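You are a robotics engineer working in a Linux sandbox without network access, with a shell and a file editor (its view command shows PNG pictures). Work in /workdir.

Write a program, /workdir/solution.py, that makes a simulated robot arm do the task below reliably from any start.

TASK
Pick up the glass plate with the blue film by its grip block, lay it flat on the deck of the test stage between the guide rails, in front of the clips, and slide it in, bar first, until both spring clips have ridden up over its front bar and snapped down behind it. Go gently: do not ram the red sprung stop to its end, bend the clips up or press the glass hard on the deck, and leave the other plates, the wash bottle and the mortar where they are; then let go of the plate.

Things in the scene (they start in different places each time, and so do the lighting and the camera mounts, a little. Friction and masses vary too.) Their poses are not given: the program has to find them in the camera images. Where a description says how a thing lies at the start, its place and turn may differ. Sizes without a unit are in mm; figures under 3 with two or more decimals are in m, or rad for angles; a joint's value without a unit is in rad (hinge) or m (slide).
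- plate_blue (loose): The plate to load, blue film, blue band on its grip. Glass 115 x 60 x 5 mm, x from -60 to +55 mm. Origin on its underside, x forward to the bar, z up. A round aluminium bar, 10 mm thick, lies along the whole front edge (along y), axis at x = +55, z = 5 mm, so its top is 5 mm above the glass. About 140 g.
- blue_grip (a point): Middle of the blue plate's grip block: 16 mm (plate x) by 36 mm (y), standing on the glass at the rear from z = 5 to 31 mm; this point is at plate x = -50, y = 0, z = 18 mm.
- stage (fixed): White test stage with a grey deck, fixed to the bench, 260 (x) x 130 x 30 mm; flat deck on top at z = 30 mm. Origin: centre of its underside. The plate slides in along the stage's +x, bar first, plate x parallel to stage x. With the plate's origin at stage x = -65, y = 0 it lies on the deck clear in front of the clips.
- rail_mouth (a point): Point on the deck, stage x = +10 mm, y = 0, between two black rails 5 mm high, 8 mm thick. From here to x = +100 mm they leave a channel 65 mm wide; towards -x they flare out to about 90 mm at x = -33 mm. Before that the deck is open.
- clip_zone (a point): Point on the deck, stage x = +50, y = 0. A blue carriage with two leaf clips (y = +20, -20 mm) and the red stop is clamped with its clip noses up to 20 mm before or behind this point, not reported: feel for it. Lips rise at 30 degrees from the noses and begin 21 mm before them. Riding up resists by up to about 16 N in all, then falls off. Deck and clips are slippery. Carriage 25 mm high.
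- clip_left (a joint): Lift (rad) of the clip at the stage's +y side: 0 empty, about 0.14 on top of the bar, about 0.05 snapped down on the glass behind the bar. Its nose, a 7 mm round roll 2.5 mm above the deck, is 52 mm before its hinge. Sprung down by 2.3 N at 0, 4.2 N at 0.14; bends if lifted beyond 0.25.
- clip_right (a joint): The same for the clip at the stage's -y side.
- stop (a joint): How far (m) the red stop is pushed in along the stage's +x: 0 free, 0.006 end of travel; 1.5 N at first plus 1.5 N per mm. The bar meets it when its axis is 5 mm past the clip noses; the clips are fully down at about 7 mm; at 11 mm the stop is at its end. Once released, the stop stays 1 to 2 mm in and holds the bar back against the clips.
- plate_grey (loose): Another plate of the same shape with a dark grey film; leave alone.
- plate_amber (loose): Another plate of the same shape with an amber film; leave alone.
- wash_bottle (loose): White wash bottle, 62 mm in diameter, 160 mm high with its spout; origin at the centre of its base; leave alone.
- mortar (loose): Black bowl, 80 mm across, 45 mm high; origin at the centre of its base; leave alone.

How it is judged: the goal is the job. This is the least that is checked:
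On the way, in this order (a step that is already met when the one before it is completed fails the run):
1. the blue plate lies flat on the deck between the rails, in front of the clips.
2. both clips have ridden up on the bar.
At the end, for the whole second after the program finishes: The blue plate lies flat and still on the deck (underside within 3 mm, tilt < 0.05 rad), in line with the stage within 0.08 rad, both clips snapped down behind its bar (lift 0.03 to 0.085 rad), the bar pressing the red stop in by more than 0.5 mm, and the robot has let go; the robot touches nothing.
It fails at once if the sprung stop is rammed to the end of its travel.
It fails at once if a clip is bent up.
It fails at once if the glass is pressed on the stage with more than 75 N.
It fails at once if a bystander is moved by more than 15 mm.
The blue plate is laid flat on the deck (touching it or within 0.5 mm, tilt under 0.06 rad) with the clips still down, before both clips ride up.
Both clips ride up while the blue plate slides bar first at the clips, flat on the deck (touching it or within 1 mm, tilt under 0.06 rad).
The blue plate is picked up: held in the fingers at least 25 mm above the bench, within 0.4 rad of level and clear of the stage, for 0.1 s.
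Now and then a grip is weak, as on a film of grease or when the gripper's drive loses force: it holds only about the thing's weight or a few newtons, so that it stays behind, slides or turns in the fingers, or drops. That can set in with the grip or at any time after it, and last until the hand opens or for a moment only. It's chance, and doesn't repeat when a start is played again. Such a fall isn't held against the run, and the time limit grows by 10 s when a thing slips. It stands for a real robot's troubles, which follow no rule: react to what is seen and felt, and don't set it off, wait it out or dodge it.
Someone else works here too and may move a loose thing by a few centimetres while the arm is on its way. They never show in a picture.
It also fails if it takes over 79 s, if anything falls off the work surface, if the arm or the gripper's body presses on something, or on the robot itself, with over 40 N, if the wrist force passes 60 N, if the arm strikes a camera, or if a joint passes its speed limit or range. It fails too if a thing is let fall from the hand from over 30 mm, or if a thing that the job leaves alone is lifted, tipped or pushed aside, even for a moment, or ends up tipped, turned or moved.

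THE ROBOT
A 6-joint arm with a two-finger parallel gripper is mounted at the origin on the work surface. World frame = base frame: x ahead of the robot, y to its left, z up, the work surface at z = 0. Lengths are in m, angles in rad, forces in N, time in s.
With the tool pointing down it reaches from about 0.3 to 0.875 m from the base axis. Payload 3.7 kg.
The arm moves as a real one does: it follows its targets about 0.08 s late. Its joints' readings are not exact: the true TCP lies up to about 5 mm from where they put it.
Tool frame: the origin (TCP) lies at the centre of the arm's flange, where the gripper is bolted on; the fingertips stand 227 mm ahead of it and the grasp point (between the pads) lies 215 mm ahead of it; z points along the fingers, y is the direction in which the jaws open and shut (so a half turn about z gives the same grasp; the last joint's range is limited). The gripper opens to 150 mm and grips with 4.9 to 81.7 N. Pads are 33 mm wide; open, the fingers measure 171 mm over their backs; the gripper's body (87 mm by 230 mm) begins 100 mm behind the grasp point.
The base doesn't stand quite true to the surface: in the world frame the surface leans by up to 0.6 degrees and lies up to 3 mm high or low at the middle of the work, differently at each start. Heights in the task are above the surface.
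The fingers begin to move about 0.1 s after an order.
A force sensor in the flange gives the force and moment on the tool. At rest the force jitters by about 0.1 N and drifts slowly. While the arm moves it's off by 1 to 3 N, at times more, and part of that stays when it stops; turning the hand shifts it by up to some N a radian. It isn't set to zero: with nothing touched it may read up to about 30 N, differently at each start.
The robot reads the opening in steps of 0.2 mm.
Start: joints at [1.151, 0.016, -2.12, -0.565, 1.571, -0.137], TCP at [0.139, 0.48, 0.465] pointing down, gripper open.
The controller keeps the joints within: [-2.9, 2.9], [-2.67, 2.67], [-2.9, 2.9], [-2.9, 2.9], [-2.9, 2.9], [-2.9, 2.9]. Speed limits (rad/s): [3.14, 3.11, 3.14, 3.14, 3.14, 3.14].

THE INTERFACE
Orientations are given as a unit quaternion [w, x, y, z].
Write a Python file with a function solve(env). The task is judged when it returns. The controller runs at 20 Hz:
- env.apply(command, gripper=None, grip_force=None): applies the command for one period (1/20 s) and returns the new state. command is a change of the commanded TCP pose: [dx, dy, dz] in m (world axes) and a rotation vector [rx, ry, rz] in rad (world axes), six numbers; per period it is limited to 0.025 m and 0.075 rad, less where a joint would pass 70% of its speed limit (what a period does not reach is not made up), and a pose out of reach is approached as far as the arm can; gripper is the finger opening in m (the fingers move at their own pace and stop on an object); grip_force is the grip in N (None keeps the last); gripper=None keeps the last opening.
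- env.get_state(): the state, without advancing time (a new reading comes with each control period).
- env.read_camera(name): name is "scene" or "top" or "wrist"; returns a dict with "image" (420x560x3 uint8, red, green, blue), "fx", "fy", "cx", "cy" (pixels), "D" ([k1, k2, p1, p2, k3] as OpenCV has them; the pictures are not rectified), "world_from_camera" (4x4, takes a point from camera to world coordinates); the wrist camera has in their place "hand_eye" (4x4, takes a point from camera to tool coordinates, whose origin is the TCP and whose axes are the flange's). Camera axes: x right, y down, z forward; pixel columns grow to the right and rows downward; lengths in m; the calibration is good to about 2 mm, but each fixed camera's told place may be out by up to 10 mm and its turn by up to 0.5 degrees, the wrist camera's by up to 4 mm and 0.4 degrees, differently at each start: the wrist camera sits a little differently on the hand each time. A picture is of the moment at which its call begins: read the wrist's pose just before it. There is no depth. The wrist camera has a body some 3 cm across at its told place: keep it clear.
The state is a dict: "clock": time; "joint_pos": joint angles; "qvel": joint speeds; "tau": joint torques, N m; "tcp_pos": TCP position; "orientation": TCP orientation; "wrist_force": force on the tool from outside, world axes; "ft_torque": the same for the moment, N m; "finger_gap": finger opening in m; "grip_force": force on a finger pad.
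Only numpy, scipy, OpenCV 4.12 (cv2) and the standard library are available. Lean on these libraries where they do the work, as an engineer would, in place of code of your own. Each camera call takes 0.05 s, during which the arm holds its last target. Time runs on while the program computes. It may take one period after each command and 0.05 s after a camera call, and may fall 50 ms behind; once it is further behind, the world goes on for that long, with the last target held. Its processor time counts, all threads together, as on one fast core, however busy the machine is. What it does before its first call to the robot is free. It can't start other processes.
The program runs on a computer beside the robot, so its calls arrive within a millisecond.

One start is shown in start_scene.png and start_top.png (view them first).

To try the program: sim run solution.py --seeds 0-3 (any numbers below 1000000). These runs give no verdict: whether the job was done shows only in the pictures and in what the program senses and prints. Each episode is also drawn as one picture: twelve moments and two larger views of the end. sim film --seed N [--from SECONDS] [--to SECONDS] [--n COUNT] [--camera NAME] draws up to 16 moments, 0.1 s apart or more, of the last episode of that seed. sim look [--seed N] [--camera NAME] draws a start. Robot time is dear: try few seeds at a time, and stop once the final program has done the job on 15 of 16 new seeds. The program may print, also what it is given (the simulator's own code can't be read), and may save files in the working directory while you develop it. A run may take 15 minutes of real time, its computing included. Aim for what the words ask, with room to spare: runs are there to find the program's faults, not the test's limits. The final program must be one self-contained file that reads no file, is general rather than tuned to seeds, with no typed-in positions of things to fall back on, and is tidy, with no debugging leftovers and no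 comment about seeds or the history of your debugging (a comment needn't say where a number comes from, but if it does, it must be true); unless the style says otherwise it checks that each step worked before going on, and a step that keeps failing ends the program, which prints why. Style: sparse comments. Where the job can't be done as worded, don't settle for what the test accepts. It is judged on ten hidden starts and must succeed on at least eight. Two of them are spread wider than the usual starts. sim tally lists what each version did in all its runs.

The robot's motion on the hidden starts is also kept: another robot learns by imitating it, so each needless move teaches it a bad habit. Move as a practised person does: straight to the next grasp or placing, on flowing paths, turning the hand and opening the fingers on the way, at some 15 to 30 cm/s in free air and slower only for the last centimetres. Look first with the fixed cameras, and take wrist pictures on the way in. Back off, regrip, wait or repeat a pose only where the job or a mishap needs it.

View /workdir/start_scene.png

View /workdir/start_top.png

```bash
cd /workdir; ls -la; sim --help; nproc; python3 -c "import numpy, scipy, cv2; print(numpy.__version__, scipy.__version__)"
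```

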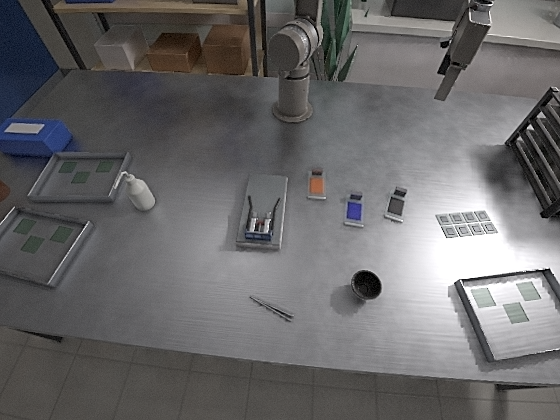

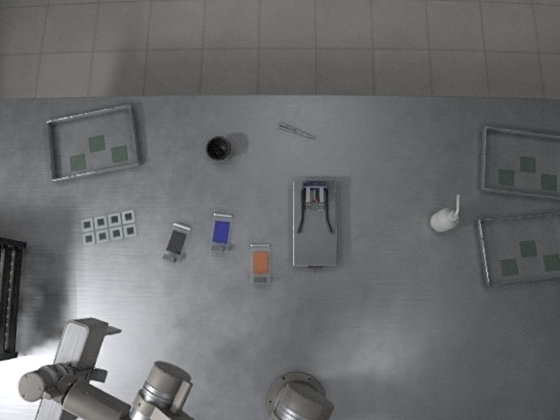

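```text
total 636
drwxr-xr-x  3 agent agent   4096 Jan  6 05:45 .
drwxr-xr-x 23 root  root    4096 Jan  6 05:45 ..
drwxr-xr-x  2 agent agent   4096 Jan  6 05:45 pics
-rw-r--r--  1 agent agent 340580 Jan  1  1970 start_scene.png
-rw-r--r--  1 agent agent 292711 Jan  1  1970 start_top.png
usage: sim [-h] {run,look,film,tally} ...

positional arguments:
  {run,look,film,tally}

options:
  -h, --help            show this help message and exit
4
2.3.5 1.16.1
```

```bash
cd /workdir; sim run --help; sim look --help; sim film --help; ls pics; 
cat > cap.py <<'E'
import numpy as np, cv2, pickle, time
def solve(env):
    s=env.get_state(); print(s)
    d={n:env.read_camera(n) for n in ("scene","top","wrist")}
    for n in d: print(n,{k:v for k,v in d[n].items() if k!="image"})
    pickle.dump((s,d),open(f"data/cap_{time.time_ns()}.pkl","wb"))
E
mkdir -p data; sim run cap.py --seeds 0; ls data pics
```

```text
usage: sim run [-h] [--seeds SEEDS] [--film] program

positional arguments:
  program

options:
  -h, --help     show this help message and exit
  --seeds SEEDS
  --film
usage: sim look [-h] [--seed SEED] [--camera CAMERA]

options:
  -h, --help       show this help message and exit
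  --seed SEED
  --camera CAMERA
usage: sim film [-h] [--seed SEED] [--from START] [--to STOP] [--n N]
                [--camera CAMERA]

options:
  -h, --help       show this help message and exit
  --seed SEED
  --from START
  --to STOP
  --n N
  --camera CAMERA
seed 0: ran (1.45 s)
  peaks (forces smoothed over 0.04 s; joint_speed as a share of its limit): {'wrist_N': 0.04, 'joint_speed': 0.0}
  printed:
    {'clock': 0.0, 'joint_pos': array([ 1.1511992 ,  0.0161723 , -2.12046525, -0.56427634,  1.57080407,
           -0.13680352]), 'qvel': array([ 0.00115659, -0.00286714, -0.00165589, -0.00033288, -0.00192818,
            0.00019083]), 'tau': array([ 2.98314885e-03, -2.10825810e+01,  1.67557551e+01, -4.79123103e+00,
           -1.67443379e-02,  1.11651299e-02]), 'tcp_pos': array([0.13941646, 0.4799619 , 0.46477628]), 'orientation': array([ 3.76669946e-04,  7.99699507e-01,  6.00399939e-01, -6.85820913e-04]), 'wrist_force': array([ 2.50162114,  4.16335793, -6.93249471]), 'ft_torque': array([ 0.10542119, -0.14170743, -0.04560783]), 'grip_force': 0.0, 'finger_gap': 0.149919}
    scene {'fx': 278.6794125402861, 'fy': 278.6794125402861, 'cx': 280.2271422874392, 'cy': 211.9371108878591, 'D': array([-0.04754832,  0.        ,  0.        ,  0.        ,  0.        ]), 'world_from_camera': array([[-0.06349723,  0.84609376, -0.52923857,  0.98394608],
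           [ 0.99788562,  0.06119871, -0.0218864 ,  0.04088648],
           [ 0.01387077, -0.52950928, -0.84819074,  0.75061216],
           [ 0.        ,  0.        ,  0.        ,  1.        ]])}
    top {'fx': 466.19262103747405, 'fy': 466.19262103747405, 'cx': 284.51862103726904, 'cy': 215.35086034676243, 'D': array([-0.09195963,  0.        ,  0.        ,  0.        ,  0.        ]), 'world_from_camera': array([[-0.01014231, -0.98370996,  0.17947658,  0.32691581],
           [-0.99993749,  0.01082211,  0.00280895,  0.00441662],
           [-0.00470551, -0.17943687, -0.98375824,  1.38790836],
           [ 0.        ,  0.        ,  0.        ,  1.        ]])}
    wrist {'fx': 343.3819025771489, 'fy': 343.3819025771489, 'cx': 276.2449968331237, 'cy': 208.3425255407899, 'D': array([-0.00933259,  0.        ,  0.        ,  0.        ,  0.        ]), 'hand_eye': array([[-8.92769982e-04, -9.71927302e-01, -2.35279669e-01,
             7.63540472e-02],
           [ 9.99998618e-01, -1.19761873e-03,  1.15279657e-03,
             1.62829356e-02],
           [-1.40220980e-03, -2.35278314e-01,  9.71927028e-01,
             2.02014146e-02],
           [ 0.00000000e+00,  0.00000000e+00,  0.00000000e+00,
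             1.00000000e+00]])}
1 run
data:
cap_1799214359728329501.pkl

pics:
```

```bash
cd /workdir; sed -i 's/print(s)//; /for n in d: print/d' cap.py; sed -i 's/s=env.get_state(); /s=env.get_state()/' cap.py; time sim run cap.py --seeds 1-11 | tail -5; ls data pics
cat > v.py <<'E'
import pickle,glob,cv2,numpy as np
fs=sorted(glob.glob('data/cap_*'))
for n in ('top','scene'):
    ims=[pickle.load(open(f,'rb'))[1][n]['image'][...,::-1] for f in fs]
    cv2.imwrite(f'm_{n}.png',np.vstack([np.hstack(ims[i:i+3]) for i in range(0,12,3)]))
E
python3 v.py
```

View /workdir/m_top.png

View /workdir/m_scene.png

```text
seed 10: ran (1.45 s)
  peaks (forces smoothed over 0.04 s; joint_speed as a share of its limit): {'wrist_N': 0.04, 'joint_speed': 0.0}
seed 11: ran (1.45 s)
  peaks (forces smoothed over 0.04 s; joint_speed as a share of its limit): {'wrist_N': 0.03, 'joint_speed': 0.0}
11 run
data:
cap_1799214359728329501.pkl
cap_1799214372673661374.pkl
cap_1799214372790750612.pkl
cap_1799214372999550229.pkl
cap_1799214373117981378.pkl
cap_1799214376369206191.pkl
cap_1799214376385039251.pkl
cap_1799214376740590157.pkl
cap_1799214376864354102.pkl
cap_1799214379079116281.pkl
cap_1799214379283234414.pkl
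cap_1799214379819737044.pkl

pics:

real	0m11.001s
user	0m0.032s
sys	0m0.007s
```

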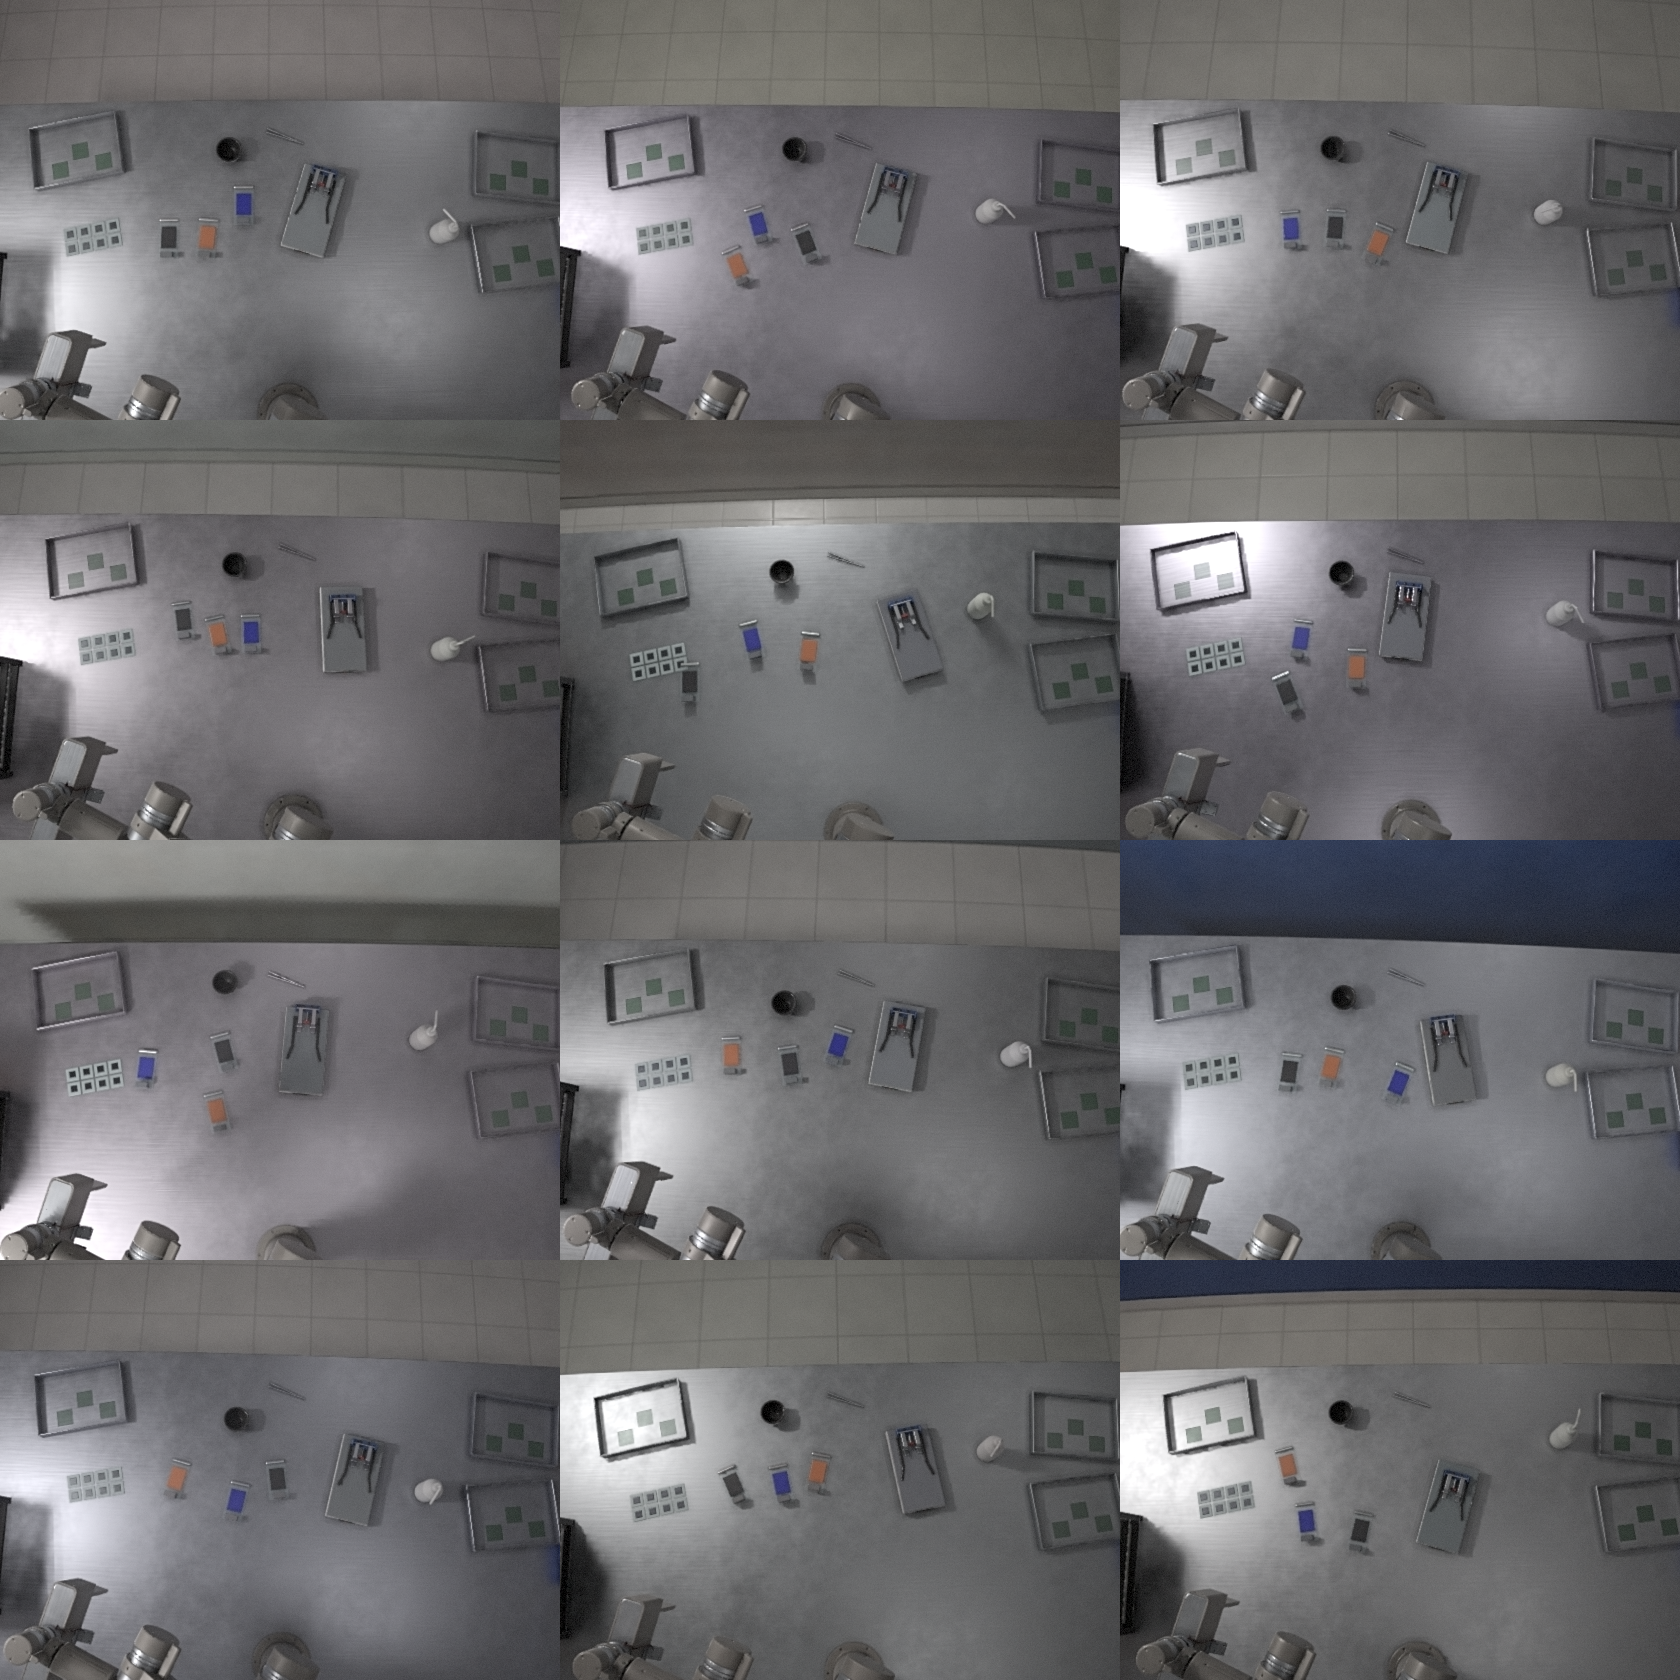

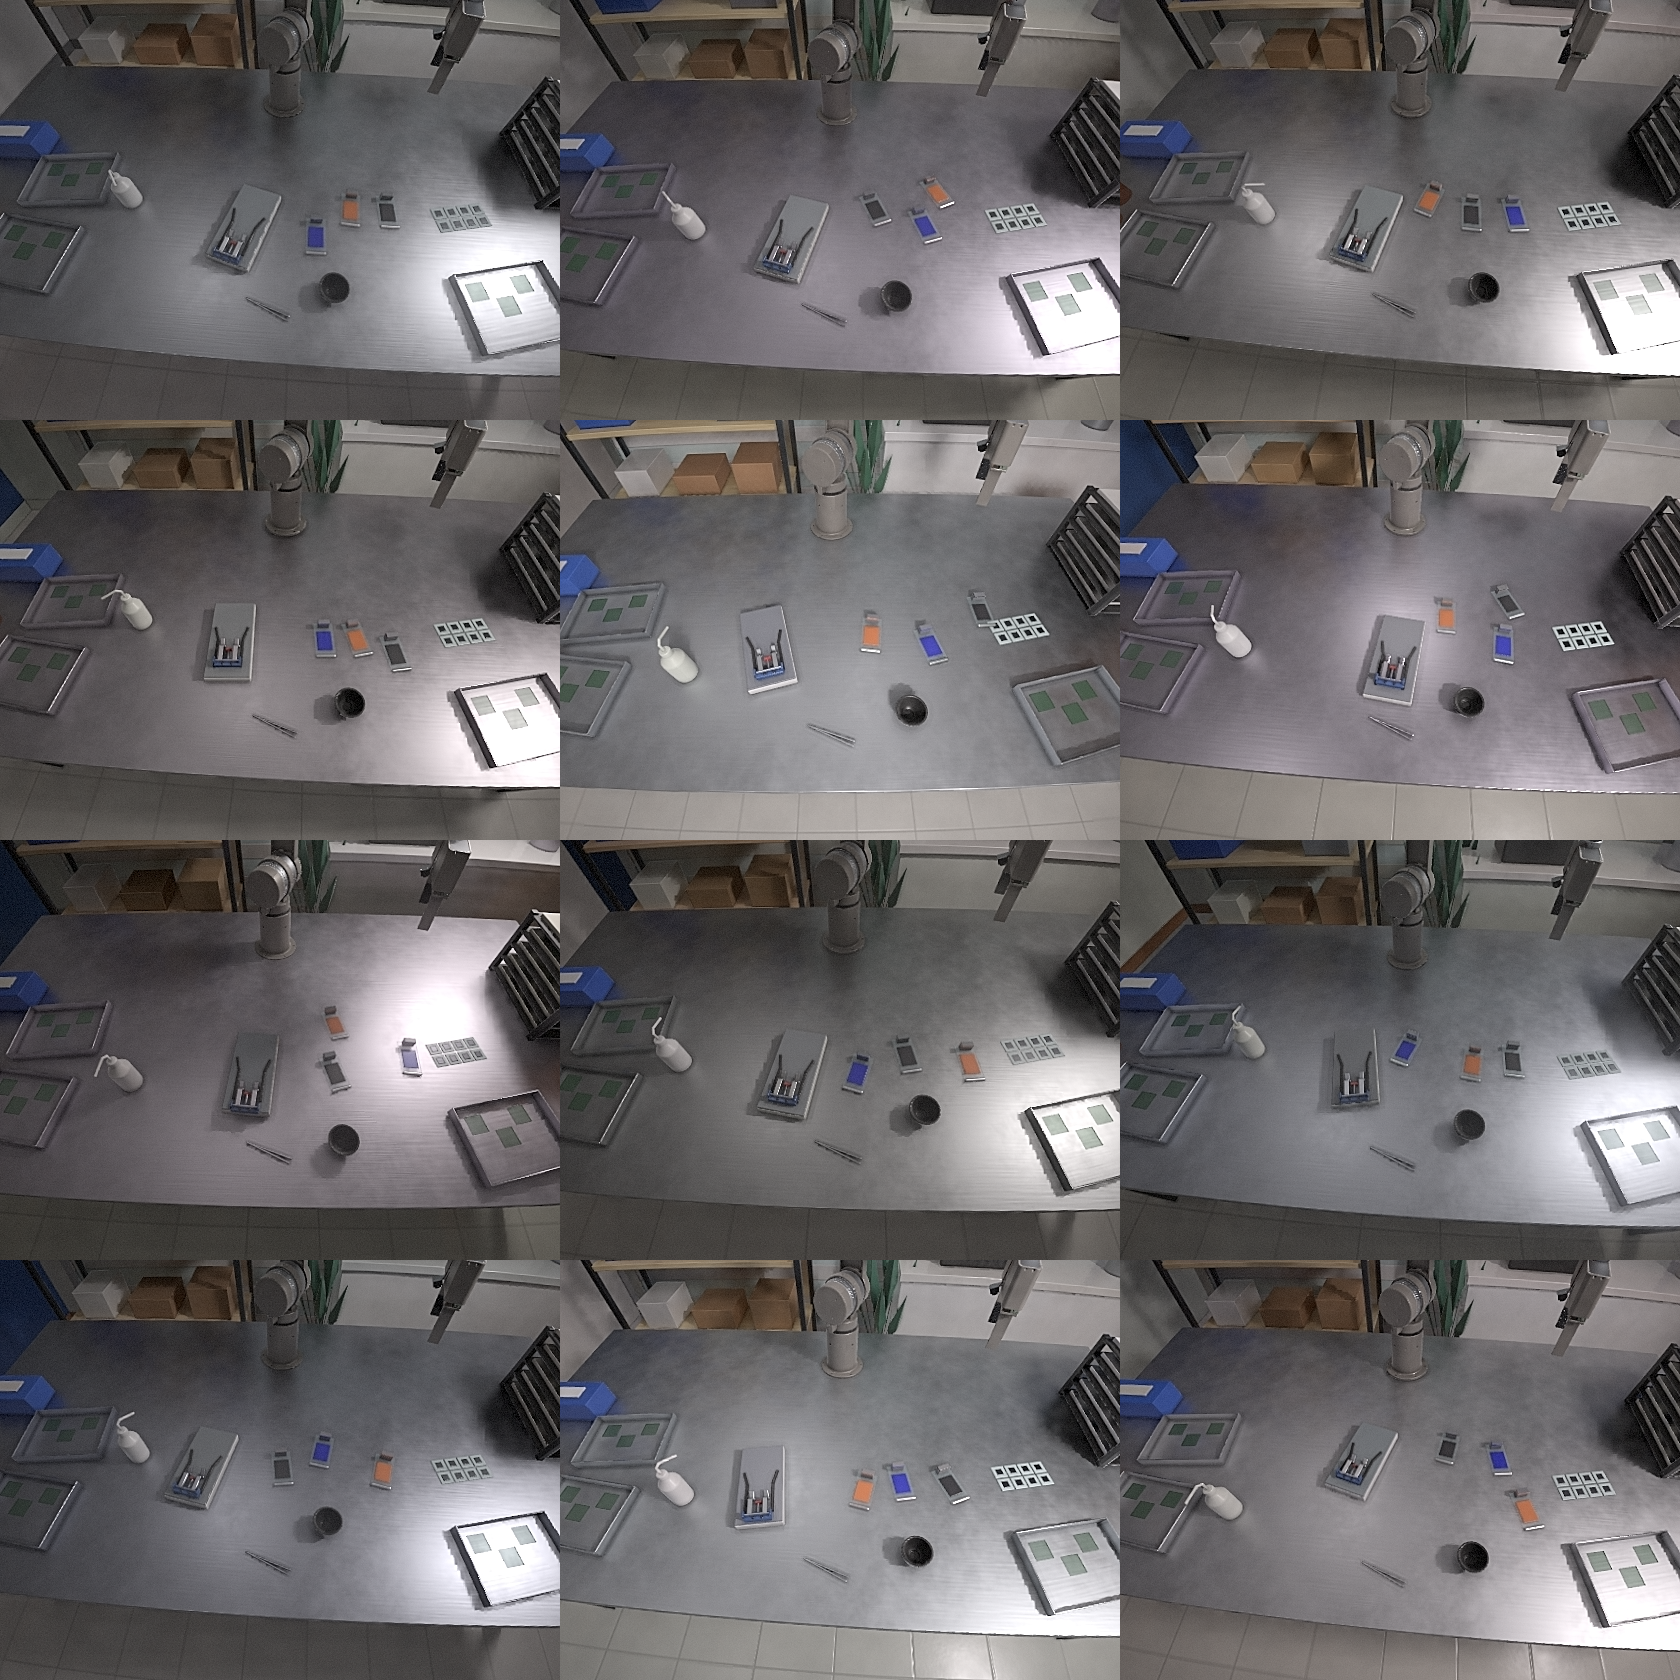

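```bash
cd /workdir; cat > v2.py <<'E'
import pickle,glob,cv2,numpy as np
fs=sorted(glob.glob('data/cap_*'))
def ortho(c,z,x0,x1,y0,y1,r):
    X,Y=np.meshgrid(np.arange(x1,x0,-r),np.arange(y1,y0,-r),indexing='ij')
    T=np.linalg.inv(c['world_from_camera'])
    P=np.stack([X,Y,X*0+z],-1)@T[:3,:3].T+T[:3,3]
    u,v=P[...,0]/P[...,2],P[...,1]/P[...,2]; k=1+c['D'][0]*(u*u+v*v)
    return cv2.remap(c['image'],(u*k*c['fx']+c['cx']).astype('f4'),(v*k*c['fy']+c['cy']).astype('f4'),cv2.INTER_CUBIC)[...,::-1]
rows=[]
for f in [fs[i] for i in (0,4,6)]:
    d=pickle.load(open(f,'rb'))[1]
    rows.append(np.hstack([ortho(d[n],0.03,.33,.8,-.3,.5,.001) for n in('top','scene')]))
cv2.imwrite('a.png',np.vstack(rows))
cv2.imwrite('b.png',pickle.load(open(fs[0],'rb'))[1]['wrist']['image'][...,::-1])
for f in fs:
    s,d=pickle.load(open(f,'rb')); print(d['wrist']['hand_eye'][:3,3].round(4),d['wrist']['hand_eye'][:3,2].round(3),round(d['wrist']['fx']),d['wrist']['D'][0].round(3),s['tcp_pos'].round(3),d['top']['world_from_camera'][:3,3].round(2))
E
python3 v2.py
```

View /workdir/a.png

View /workdir/b.png

```text
[0.0764 0.0163 0.0202] [-0.235  0.001  0.972] 343 -0.009 [0.139 0.48  0.465] [0.33 0.   1.39]
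[0.0764 0.0163 0.0202] [-0.235  0.001  0.972] 343 -0.009 [0.14  0.48  0.465] [0.31 0.01 1.41]
[0.0764 0.0163 0.0202] [-0.235  0.001  0.972] 343 -0.009 [0.139 0.48  0.465] [0.32 0.03 1.41]
[0.0764 0.0163 0.0202] [-0.235  0.001  0.972] 343 -0.009 [0.14  0.48  0.465] [0.32 0.02 1.41]
[0.0764 0.0163 0.0202] [-0.235  0.001  0.972] 343 -0.009 [0.139 0.48  0.465] [0.32 0.02 1.41]
[0.0764 0.0163 0.0202] [-0.235  0.001  0.972] 343 -0.009 [0.139 0.48  0.465] [0.32 0.02 1.39]
[0.0764 0.0163 0.0202] [-0.235  0.001  0.972] 343 -0.009 [0.14  0.48  0.465] [0.35 0.01 1.4 ]
[0.0764 0.0163 0.0202] [-0.235  0.001  0.972] 343 -0.009 [0.139 0.48  0.465] [0.29 0.   1.39]
[0.0764 0.0163 0.0202] [-0.235  0.001  0.972] 343 -0.009 [0.139 0.48  0.465] [0.34 0.03 1.4 ]
[0.0764 0.0163 0.0202] [-0.235  0.001  0.972] 343 -0.009 [0.139 0.48  0.465] [0.35 0.01 1.42]
[0.0764 0.0163 0.0202] [-0.235  0.001  0.972] 343 -0.009 [0.139 0.48  0.465] [0.33 0.03 1.41]
[0.0764 0.0163 0.0202] [-0.235  0.001  0.972] 343 -0.009 [0.139 0.48  0.465] [0.31 0.02 1.41]
```

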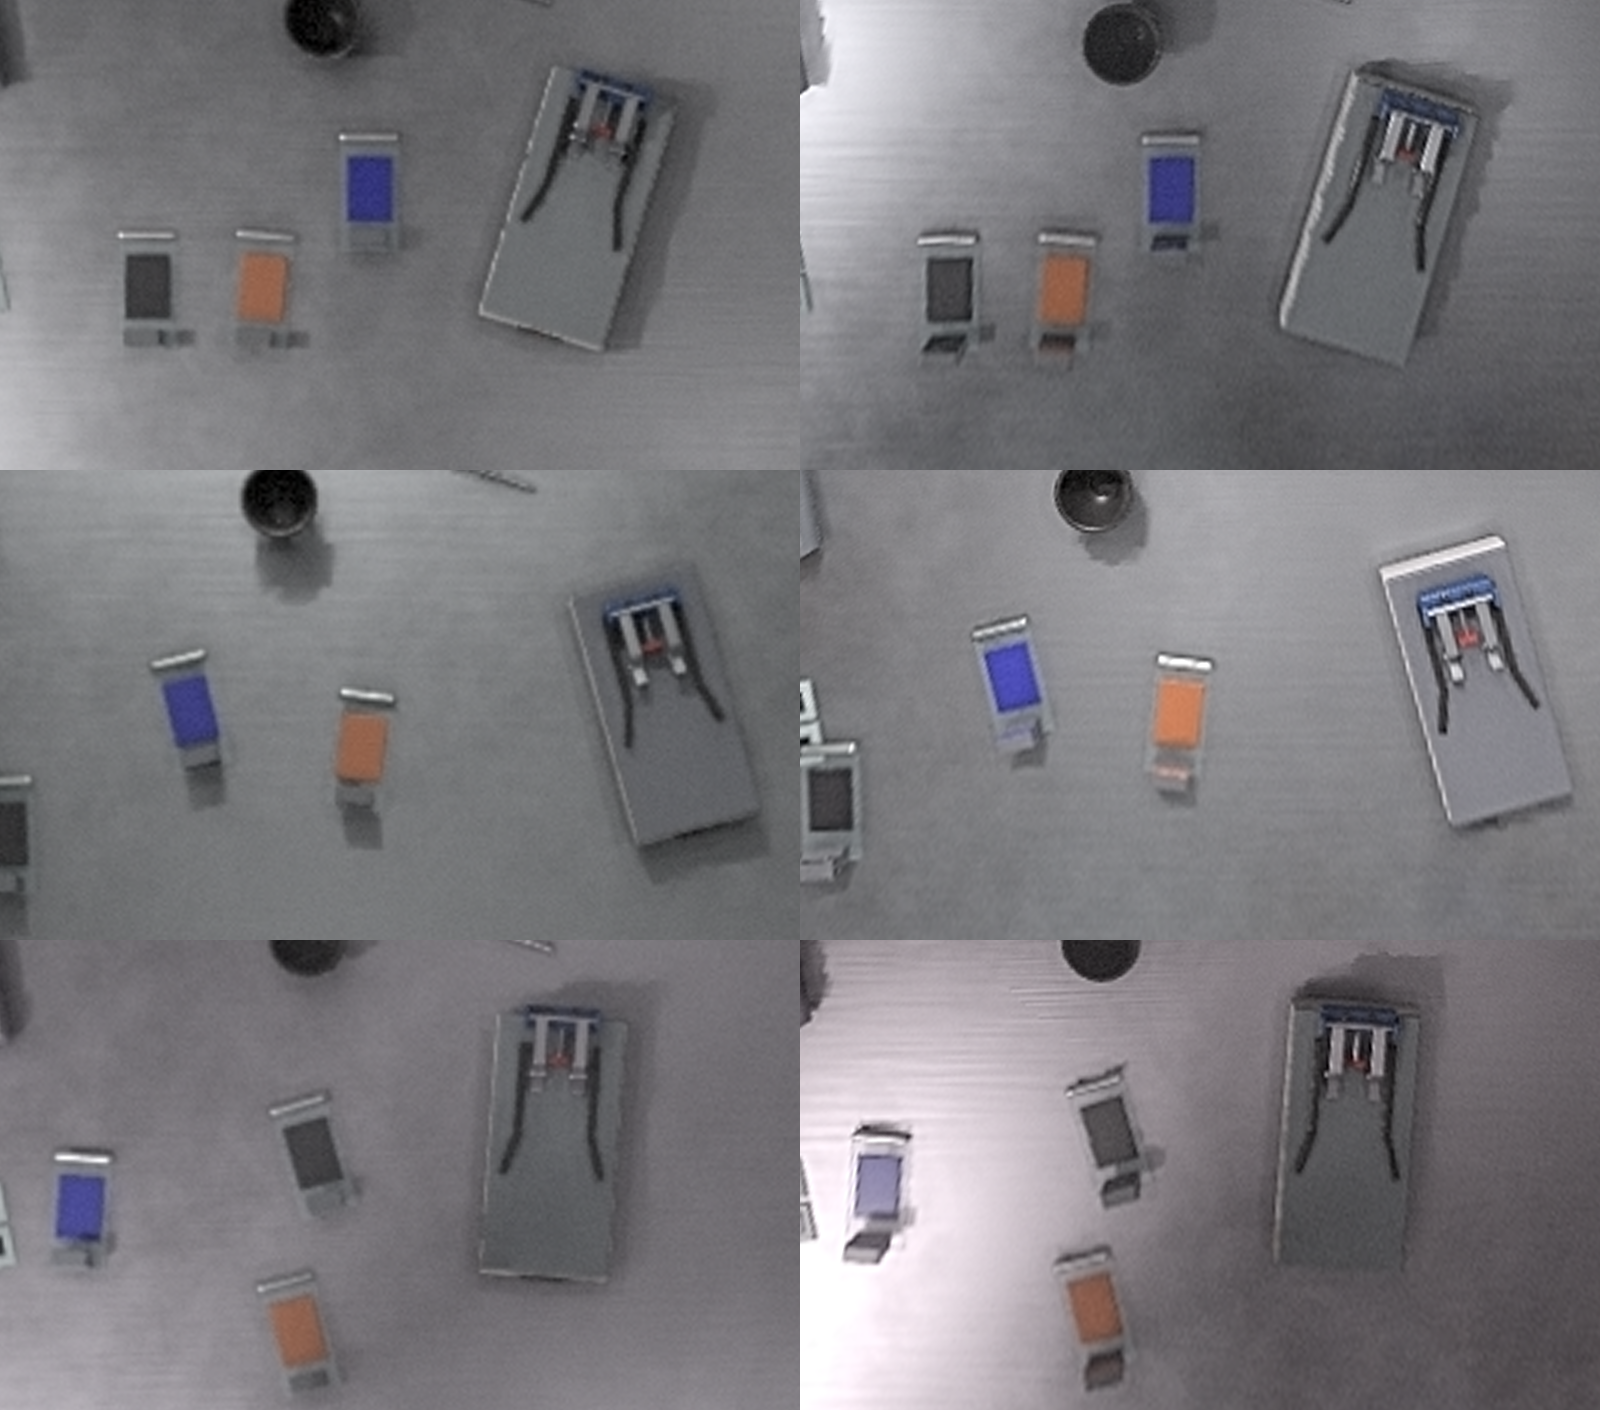

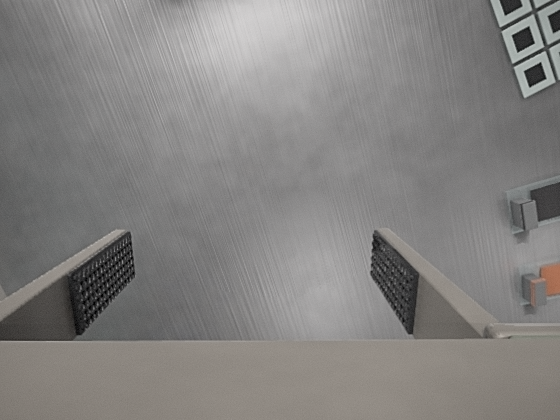

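```bash
cd /workdir; cat > co.py <<'E'
import numpy as np, cv2
from scipy.spatial.transform import Rotation as Rot
cv2.setNumThreads(1)
class View:
    def __init__(s,shot,state=None):
        s.image=shot['image'].astype('f4')
        s.f=np.array([shot['fx'],shot['fy']]); s.c=np.array([shot['cx'],shot['cy']]); s.D=np.asarray(shot['D'])
        if 'hand_eye' in shot:
            T=np.eye(4); T[:3,:3]=Rot.from_quat(state['orientation'],scalar_first=True).as_matrix(); T[:3,3]=state['tcp_pos']
            s.T=T@shot['hand_eye']
        else: s.T=shot['world_from_camera']
    def project(s,P):
        p=(P-s.T[:3,3])@s.T[:3,:3]; u=p[...,:2]/p[...,2:]
        return u*(1+s.D[0]*(u*u).sum(-1,keepdims=True))*s.f+s.c
    def ortho(s,pose,xs,ys,z=0,img=None):
        X,Y=np.meshgrid(xs,ys,indexing='ij')
        uv=s.project(place(pose,np.stack([X,Y,X*0+z],-1))).astype('f4')
        return cv2.remap(s.image if img is None else img,uv,None,cv2.INTER_LINEAR,borderMode=cv2.BORDER_REPLICATE)
def place(pose,P):
    c,s=np.cos(pose[3]),np.sin(pose[3])
    return np.asarray(P)@np.array([[c,s,0],[-s,c,0],[0,0,1]])+pose[:3]
def blue(im):
    r,g,b=cv2.split(im); return (b-np.maximum(r,g)-np.abs(g-r))/(b+20)
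O=np.zeros(4)
def plate(v):
    xs=np.arange(.2,.92,.002); ys=np.arange(-.65,.65,.002)
    b=blue(v.ortho(O,xs,ys,.005))
    n,lab,st,_=cv2.connectedComponentsWithStats((b>.15).astype('u1'))
    out=[]
    for i in range(1,n):
        if st[i,4]<100: continue
        m=(lab==i); m&=b>.5*np.percentile(b[m],80)
        I,J=np.nonzero(m); P=np.c_[xs[I],ys[J]]
        w,e=np.linalg.eigh(np.cov(P.T)); out.append((P.mean(0),np.arctan(e[1,1]/e[0,1]),np.sqrt(12*w),np.median(b[m])))
    return out
def rail_pts():
    x=np.arange(-.031,.07,.004); y=.0365+np.maximum(.01-x,0)*.0125/.043
    return np.r_[np.c_[x,y],np.c_[x,-y]]
def stage(v):
    r=.003
    xs=np.arange(.25,.9,r); ys=np.arange(-.55,.55,r)
    im=v.ortho(O,xs,ys,.034); g=np.log(im.mean(2)+10)
    dark=np.minimum(cv2.morphologyEx(g,cv2.MORPH_BLACKHAT,np.ones((7,7))),.5)
    P=rail_pts(); best=[]
    X,Y=np.meshgrid(np.arange(-.09,0,.006),np.arange(-.024,.025,.006)); Q=np.c_[X.ravel(),Y.ravel()]
    for a in np.arange(-np.pi,np.pi,np.pi/45):
        k=np.zeros((65,65),'f4'); R=np.array([[np.cos(a),np.sin(a)],[-np.sin(a),np.cos(a)]])
        for pts,w in((P,1),(Q,-.5),(P*[1,1]+np.sign(P)*[0,.01],-.5)):
            ij=np.rint(pts@R/r).astype(int)+32; np.add.at(k,(ij[:,0],ij[:,1]),w/len(pts))
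        sc=cv2.filter2D(dark,-1,k); _,m,_,(j,i)=cv2.minMaxLoc(sc); best.append((m,xs[i],ys[j],a))
    best.sort(reverse=True); b=best[0]
    return b,next(c for c in best if abs(c[3]-b[3])>.4 or np.hypot(c[1]-b[1],c[2]-b[2])>.03)
if __name__=='__main__':
    import pickle,glob,time
    np.set_printoptions(precision=3,suppress=True)
    for f in sorted(glob.glob('data/cap_*')):
        d=pickle.load(open(f,'rb'))[1]
        for n in('top','scene'):
            v=View(d[n]); t=time.time(); p=plate(v); t1=time.time(); s=stage(v)
            print(n,[np.r_[a,b,c,e] for a,b,c,e in p],np.array(s[0]),round(s[1][0],2),round(t1-t,2),round(time.time()-t1,2))
E
python3 co.py
```

```text
top [array([0.616, 0.133, 0.013, 0.046, 0.065, 0.445])] [ 0.477  0.595 -0.079 -0.279] 0.38 0.05 0.49
scene [array([ 0.597,  0.132, -0.02 ,  0.045,  0.067,  0.432])] [ 0.467  0.577 -0.082 -0.279] 0.31 0.03 0.42
top [array([0.547, 0.296, 0.306, 0.045, 0.065, 0.41 ])] [ 0.478  0.601 -0.097 -0.279] 0.39 0.03 0.41
scene [array([0.54 , 0.3  , 0.306, 0.047, 0.067, 0.454])] [ 0.477  0.595 -0.097 -0.279] 0.37 0.03 0.41
top [array([0.539, 0.359, 0.118, 0.045, 0.065, 0.402])] [ 0.478  0.619 -0.091 -0.279] 0.32 0.03 0.42
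scene [array([0.523, 0.362, 0.054, 0.046, 0.066, 0.483])] [ 0.476  0.601 -0.082 -0.279] 0.35 0.03 0.42
top [array([0.564, 0.135, 0.083, 0.045, 0.065, 0.425])] [ 0.457  0.583 -0.145  0.   ] 0.32 0.03 0.44
scene [array([0.567, 0.143, 0.047, 0.045, 0.065, 0.471])] [ 0.464  0.583 -0.133  0.07 ] 0.37 0.03 0.55
top [array([0.564, 0.315, 0.258, 0.044, 0.065, 0.402])] [ 0.475  0.568 -0.166  0.279] 0.33 0.03 0.45
scene [array([0.578, 0.298, 0.23 , 0.046, 0.066, 0.488])] [ 0.487  0.583 -0.181  0.279] 0.31 0.03 0.48
top [array([ 0.564,  0.327, -0.121,  0.046,  0.065,  0.373])] [ 0.47   0.622  0.008 -0.14 ] 0.42 0.04 0.54
scene [array([ 0.562,  0.326, -0.175,  0.047,  0.067,  0.501]), array([ 0.706, -0.007,  1.484,  0.02 ,  0.083,  0.167])] [ 0.484  0.628  0.005 -0.14 ] 0.35 0.04 0.53
top [array([ 0.536,  0.428, -0.085,  0.047,  0.064,  0.396])] [ 0.466  0.601 -0.055 -0.07 ] 0.31 0.03 0.51
scene [] [ 0.47   0.601 -0.049 -0.07 ] 0.33 0.03 0.53
top [array([ 0.608,  0.055, -0.26 ,  0.046,  0.065,  0.454])] [ 0.474  0.616 -0.127 -0.14 ] 0.34 0.03 0.51
scene [array([ 0.6  ,  0.06 , -0.279,  0.045,  0.067,  0.449])] [ 0.461  0.598 -0.118 -0.209] 0.31 0.03 0.45
top [array([ 0.492,  0.016, -0.354,  0.045,  0.065,  0.428])] [ 0.463  0.565 -0.133  0.14 ] 0.31 0.03 0.42
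scene [array([ 0.503,  0.019, -0.375,  0.044,  0.064,  0.429])] [ 0.475  0.577 -0.127  0.14 ] 0.31 0.03 0.43
top [array([ 0.473,  0.153, -0.19 ,  0.046,  0.065,  0.389])] [ 0.478  0.547 -0.208 -0.209] 0.33 0.03 0.42
scene [array([ 0.473,  0.16 , -0.213,  0.045,  0.067,  0.457])] [ 0.45   0.547 -0.202 -0.209] 0.39 0.03 0.43
top [array([0.572, 0.212, 0.187, 0.045, 0.065, 0.404])] [ 0.459  0.601 -0.199  0.14 ] 0.36 0.03 0.42
scene [array([0.556, 0.213, 0.183, 0.046, 0.066, 0.501])] [ 0.483  0.595 -0.196  0.14 ] 0.35 0.03 0.42
top [array([0.428, 0.331, 0.139, 0.044, 0.063, 0.402])] [ 0.475  0.472 -0.1   -0.279] 0.33 0.03 0.41
scene [array([0.438, 0.324, 0.104, 0.045, 0.065, 0.531])] [ 0.467  0.484 -0.106 -0.279] 0.41 0.03 0.41
```

```bash
cd /workdir; (sed '/^if __name__/,$d' co.py; cat <<'E'
import pickle,time
def solve(env):
    v=View(env.read_camera('top')); p=max(plate(v),key=lambda p:p[3]); s=stage(v)[0]
    st=env.get_state(); R=Rot.from_quat(st['orientation'],scalar_first=True).as_matrix()
    cur=np.r_[st['tcp_pos'],np.arctan2(R[1,0],R[0,0])]; log=[]; shots=[]
    def go(g,T,gr):
        nonlocal cur
        a=cur.copy(); n=int(T*20)
        for i in range(1,n+7):
            u=min(i/n,1); q=a+(g-a)*(3*u*u-2*u**3); d=q-cur; cur=q
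            log.append((q,env.apply([*d[:3],0,0,d[3]],gripper=gr)))
        shots.append((env.get_state(),env.read_camera('wrist')))
    P=np.r_[p[0],0,p[1]]; S=np.r_[s[1],s[2],0,s[3]]
    for z,T in((.15,2.5),(.08,.7),(.045,.5)): go(np.r_[place(P,[-.052,0,z+.227]),P[3]+np.pi/2],T,.05)
    go(np.r_[place(P,[-.052,0,.1+.227]),P[3]+np.pi/2],.6,.05)
    for z,T in((.1,1.6),(.05,.6)): go(np.r_[place(S,[-.115,0,z+.227]),S[3]+np.pi/2],T,.016)
    go(np.r_[place(S,[-.06,0,.05+.227]),S[3]+np.pi/2],.6,.016)
    pickle.dump((P,S,shots,log),open(f'data/ex_{time.time_ns()}.pkl','wb'))
E
) > ex.py; sim run ex.py --seeds 0-1
cat > v3.py <<'E'
import pickle,glob,cv2,numpy as np
np.set_printoptions(precision=4,suppress=True,linewidth=200)
fs=sorted(glob.glob('data/ex_*')); ims=[]
for f in fs:
    P,S,shots,log=pickle.load(open(f,'rb')); ims+=[s[1]['image'][...,::-1] for i,s in enumerate(shots) if i!=3]
cv2.imwrite('a.png',np.vstack([np.hstack(ims[i:i+3]) for i in range(0,12,3)]))
for q,s in log[::4]: print(round(s['clock'],2),q[:3],s['tcp_pos']-q[:3],s['wrist_force'].round(1),s['ft_torque'].round(2),s['finger_gap'])
E
python3 v3.py
```

View /workdir/a.png

```text
seed 0: ran (11.19 s, 0.29 s of it while the program computed)
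  peaks (forces smoothed over 0.04 s; joint_speed as a share of its limit): {'wrist_N': 1.01, 'joint_speed': 0.27}
seed 1: ran (11.23 s, 0.33 s of it while the program computed)
  peaks (forces smoothed over 0.04 s; joint_speed as a share of its limit): {'wrist_N': 1.3, 'joint_speed': 0.32}
seed 0 drawn, picture: /workdir/pics/film_14_0.png
seed 1 drawn, picture: /workdir/pics/film_14_1.png
2 run
0.39 [0.1399 0.4795 0.4648] [-0.0005  0.0004  0.0001] [ 2.6  4.1 -7. ] [ 0.11 -0.15 -0.06] 0.149919
0.59 [0.1513 0.4702 0.4624] [-0.0062  0.0052  0.0017] [ 1.1  5.4 -8.1] [ 0.15 -0.1  -0.05] 0.130803
0.79 [0.1758 0.4503 0.4573] [-0.0106  0.0088  0.0026] [ 1.4  5.5 -7.3] [ 0.17 -0.09 -0.04] 0.095757
0.99 [0.2107 0.4218 0.4501] [-0.0143  0.0117  0.0035] [ 2.1  5.3 -7.6] [ 0.15 -0.11 -0.05] 0.060357
1.19 [0.2534 0.3869 0.4413] [-0.0171  0.0139  0.0041] [ 1.9  4.9 -7.3] [ 0.15 -0.09 -0.04] 0.050091
1.39 [0.3014 0.3477 0.4314] [-0.0191  0.0151  0.0055] [ 1.5  5.7 -7.9] [ 0.17 -0.1  -0.04] 0.050091
1.59 [0.3519 0.3065 0.4209] [-0.0199  0.0156  0.0058] [ 1.2  5.6 -6.7] [ 0.16 -0.09 -0.05] 0.049914
1.79 [0.4025 0.2652 0.4105] [-0.0201  0.0151  0.0049] [ 0.7  5.  -7.8] [ 0.12 -0.1  -0.05] 0.049914
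1.99 [0.4505 0.2261 0.4006] [-0.0188  0.0141  0.0047] [ 1.5  4.8 -7.4] [ 0.12 -0.11 -0.06] 0.049914
2.19 [0.4932 0.1912 0.3917] [-0.0165  0.0122  0.0041] [ 0.9  4.3 -7.1] [ 0.1  -0.11 -0.06] 0.049914
2.39 [0.5281 0.1627 0.3845] [-0.0131  0.0095  0.0034] [ 0.8  4.  -7.9] [ 0.1  -0.13 -0.06] 0.049914
2.59 [0.5526 0.1427 0.3795] [-0.0087  0.0059  0.0026] [ 0.8  4.4 -7.5] [ 0.1  -0.1  -0.05] 0.049914
2.79 [0.564  0.1334 0.3771] [-0.0029  0.0021  0.0015] [ 1.3  4.6 -7.5] [ 0.13 -0.14 -0.06] 0.049914
2.99 [0.5645 0.133  0.377 ] [-0.0001  0.0002  0.0006] [ 0.9  4.6 -7.3] [ 0.16 -0.09 -0.05] 0.049914
3.24 [0.5645 0.133  0.376 ] [-0.0001  0.0002  0.0016] [ 1.1  4.6 -7. ] [ 0.15 -0.11 -0.04] 0.049914
3.44 [0.5645 0.133  0.3566] [0.0005 0.0002 0.0119] [ 0.6  4.4 -5.8] [ 0.14 -0.08 -0.04] 0.049914
3.64 [0.5645 0.133  0.3274] [0.0002 0.0002 0.0119] [ 0.7  4.1 -8.2] [ 0.11 -0.09 -0.04] 0.049914
3.84 [0.5645 0.133  0.308 ] [0.0001 0.0002 0.0046] [ 0.9  4.3 -7.5] [ 0.13 -0.09 -0.04] 0.049914
4.04 [0.5645 0.133  0.307 ] [ 0.0001  0.0002 -0.0006] [ 0.6  5.1 -7. ] [ 0.15 -0.07 -0.05] 0.049914
4.29 [0.5645 0.133  0.306 ] [0.0001 0.0002 0.0015] [ 0.8  5.  -7.5] [ 0.17 -0.09 -0.05] 0.049914
4.49 [0.5645 0.133  0.2895] [0.0005 0.0002 0.0107] [ 1.3  4.7 -6.3] [ 0.15 -0.1  -0.03] 0.049914
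4.69 [0.5645 0.133  0.273 ] [-0.0001  0.0002  0.0046] [ 0.7  4.1 -7.2] [ 0.14 -0.11 -0.05] 0.049914
4.89 [0.5645 0.133  0.272 ] [-0.      0.0002 -0.0007] [ 0.7  4.3 -7.6] [ 0.13 -0.07 -0.04] 0.049914
5.14 [0.5645 0.133  0.2731] [-0.      0.0002 -0.0007] [ 0.4  4.1 -8.1] [ 0.12 -0.08 -0.05] 0.049914
5.34 [0.5645 0.133  0.2927] [-0.0003  0.0001 -0.0102] [ 0.6  4.7 -8.1] [ 0.15 -0.08 -0.07] 0.049914
5.54 [0.5645 0.133  0.3184] [ 0.      0.0002 -0.0078] [ 1.   4.3 -7.2] [ 0.13 -0.1  -0.05] 0.049914
5.74 [0.5645 0.133  0.327 ] [0.0002 0.0002 0.0021] [ 1.7  4.2 -6. ] [ 0.14 -0.1  -0.05] 0.049914
5.94 [0.5645 0.133  0.327 ] [0.0001 0.0002 0.0013] [ 1.4  4.4 -7.6] [ 0.14 -0.11 -0.03] 0.049914
6.19 [0.5625 0.1286 0.327 ] [ 0.0016  0.0039 -0.0001] [ 1.5  4.6 -7.3] [ 0.19 -0.12 -0.03] 0.046196999999999995
6.39 [0.5547 0.1109 0.327 ] [ 0.0035  0.0086 -0.0006] [ 1.4  4.5 -7.4] [ 0.17 -0.12 -0.05] 0.018231
6.59 [0.5426 0.0837 0.327 ] [0.0049 0.0111 0.0003] [ 1.2  4.7 -7.5] [ 0.17 -0.1  -0.03] 0.016107
6.79 [0.5282 0.0513 0.327 ] [0.0055 0.0124 0.0005] [ 1.2  4.5 -7.4] [ 0.15 -0.08 -0.04] 0.01593
6.99 [0.5133 0.0178 0.327 ] [0.0054 0.0123 0.0005] [ 2.1  4.5 -7.4] [ 0.13 -0.14 -0.05] 0.01593
7.19 [ 0.4999 -0.0125  0.327 ] [0.0046 0.0106 0.0005] [ 2.1  5.1 -7. ] [ 0.15 -0.13 -0.03] 0.01593
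7.39 [ 0.4897 -0.0355  0.327 ] [0.0032 0.0074 0.0006] [ 2.1  4.6 -6.4] [ 0.09 -0.12 -0.06] 0.01593
7.59 [ 0.4847 -0.0468  0.327 ] [0.0013 0.0028 0.0006] [ 2.4  4.5 -7.6] [ 0.11 -0.15 -0.05] 0.01593
7.79 [ 0.4845 -0.0473  0.327 ] [0.0001 0.0001 0.0006] [ 2.9  5.2 -7.8] [ 0.16 -0.15 -0.06] 0.01593
8.04 [ 0.4845 -0.0473  0.326 ] [0.0001 0.0001 0.0016] [ 2.7  5.4 -7.9] [ 0.15 -0.16 -0.05] 0.01593
8.24 [ 0.4845 -0.0473  0.3082] [0.0003 0.0001 0.0113] [ 2.   4.1 -6. ] [ 0.1  -0.12 -0.05] 0.01593
8.44 [ 0.4845 -0.0473  0.2848] [0.     0.0002 0.0094] [ 1.7  4.1 -7.1] [ 0.12 -0.11 -0.05] 0.01593
8.64 [ 0.4845 -0.0473  0.277 ] [-0.0002  0.0002 -0.    ] [ 1.8  3.8 -7.9] [ 0.13 -0.1  -0.06] 0.01593
8.84 [ 0.4845 -0.0473  0.277 ] [-0.      0.0002  0.0003] [ 2.2  4.5 -7.1] [ 0.12 -0.14 -0.05] 0.01593
9.09 [ 0.4927 -0.0497  0.277 ] [-0.0061  0.002   0.0014] [ 0.5  4.3 -6.9] [ 0.14 -0.05 -0.03] 0.01593
9.29 [ 0.5174 -0.0568  0.277 ] [-0.0097  0.0037  0.0018] [ 2.8  4.2 -7.8] [ 0.12 -0.15 -0.03] 0.01593
9.49 [ 0.5363 -0.0622  0.277 ] [-0.0046  0.0023  0.0019] [ 2.6  4.3 -7.4] [ 0.11 -0.21 -0.05] 0.01593
9.69 [ 0.5373 -0.0625  0.277 ] [0.0004 0.0005 0.001 ] [ 1.9  4.  -7. ] [ 0.1  -0.1  -0.03] 0.01593
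```

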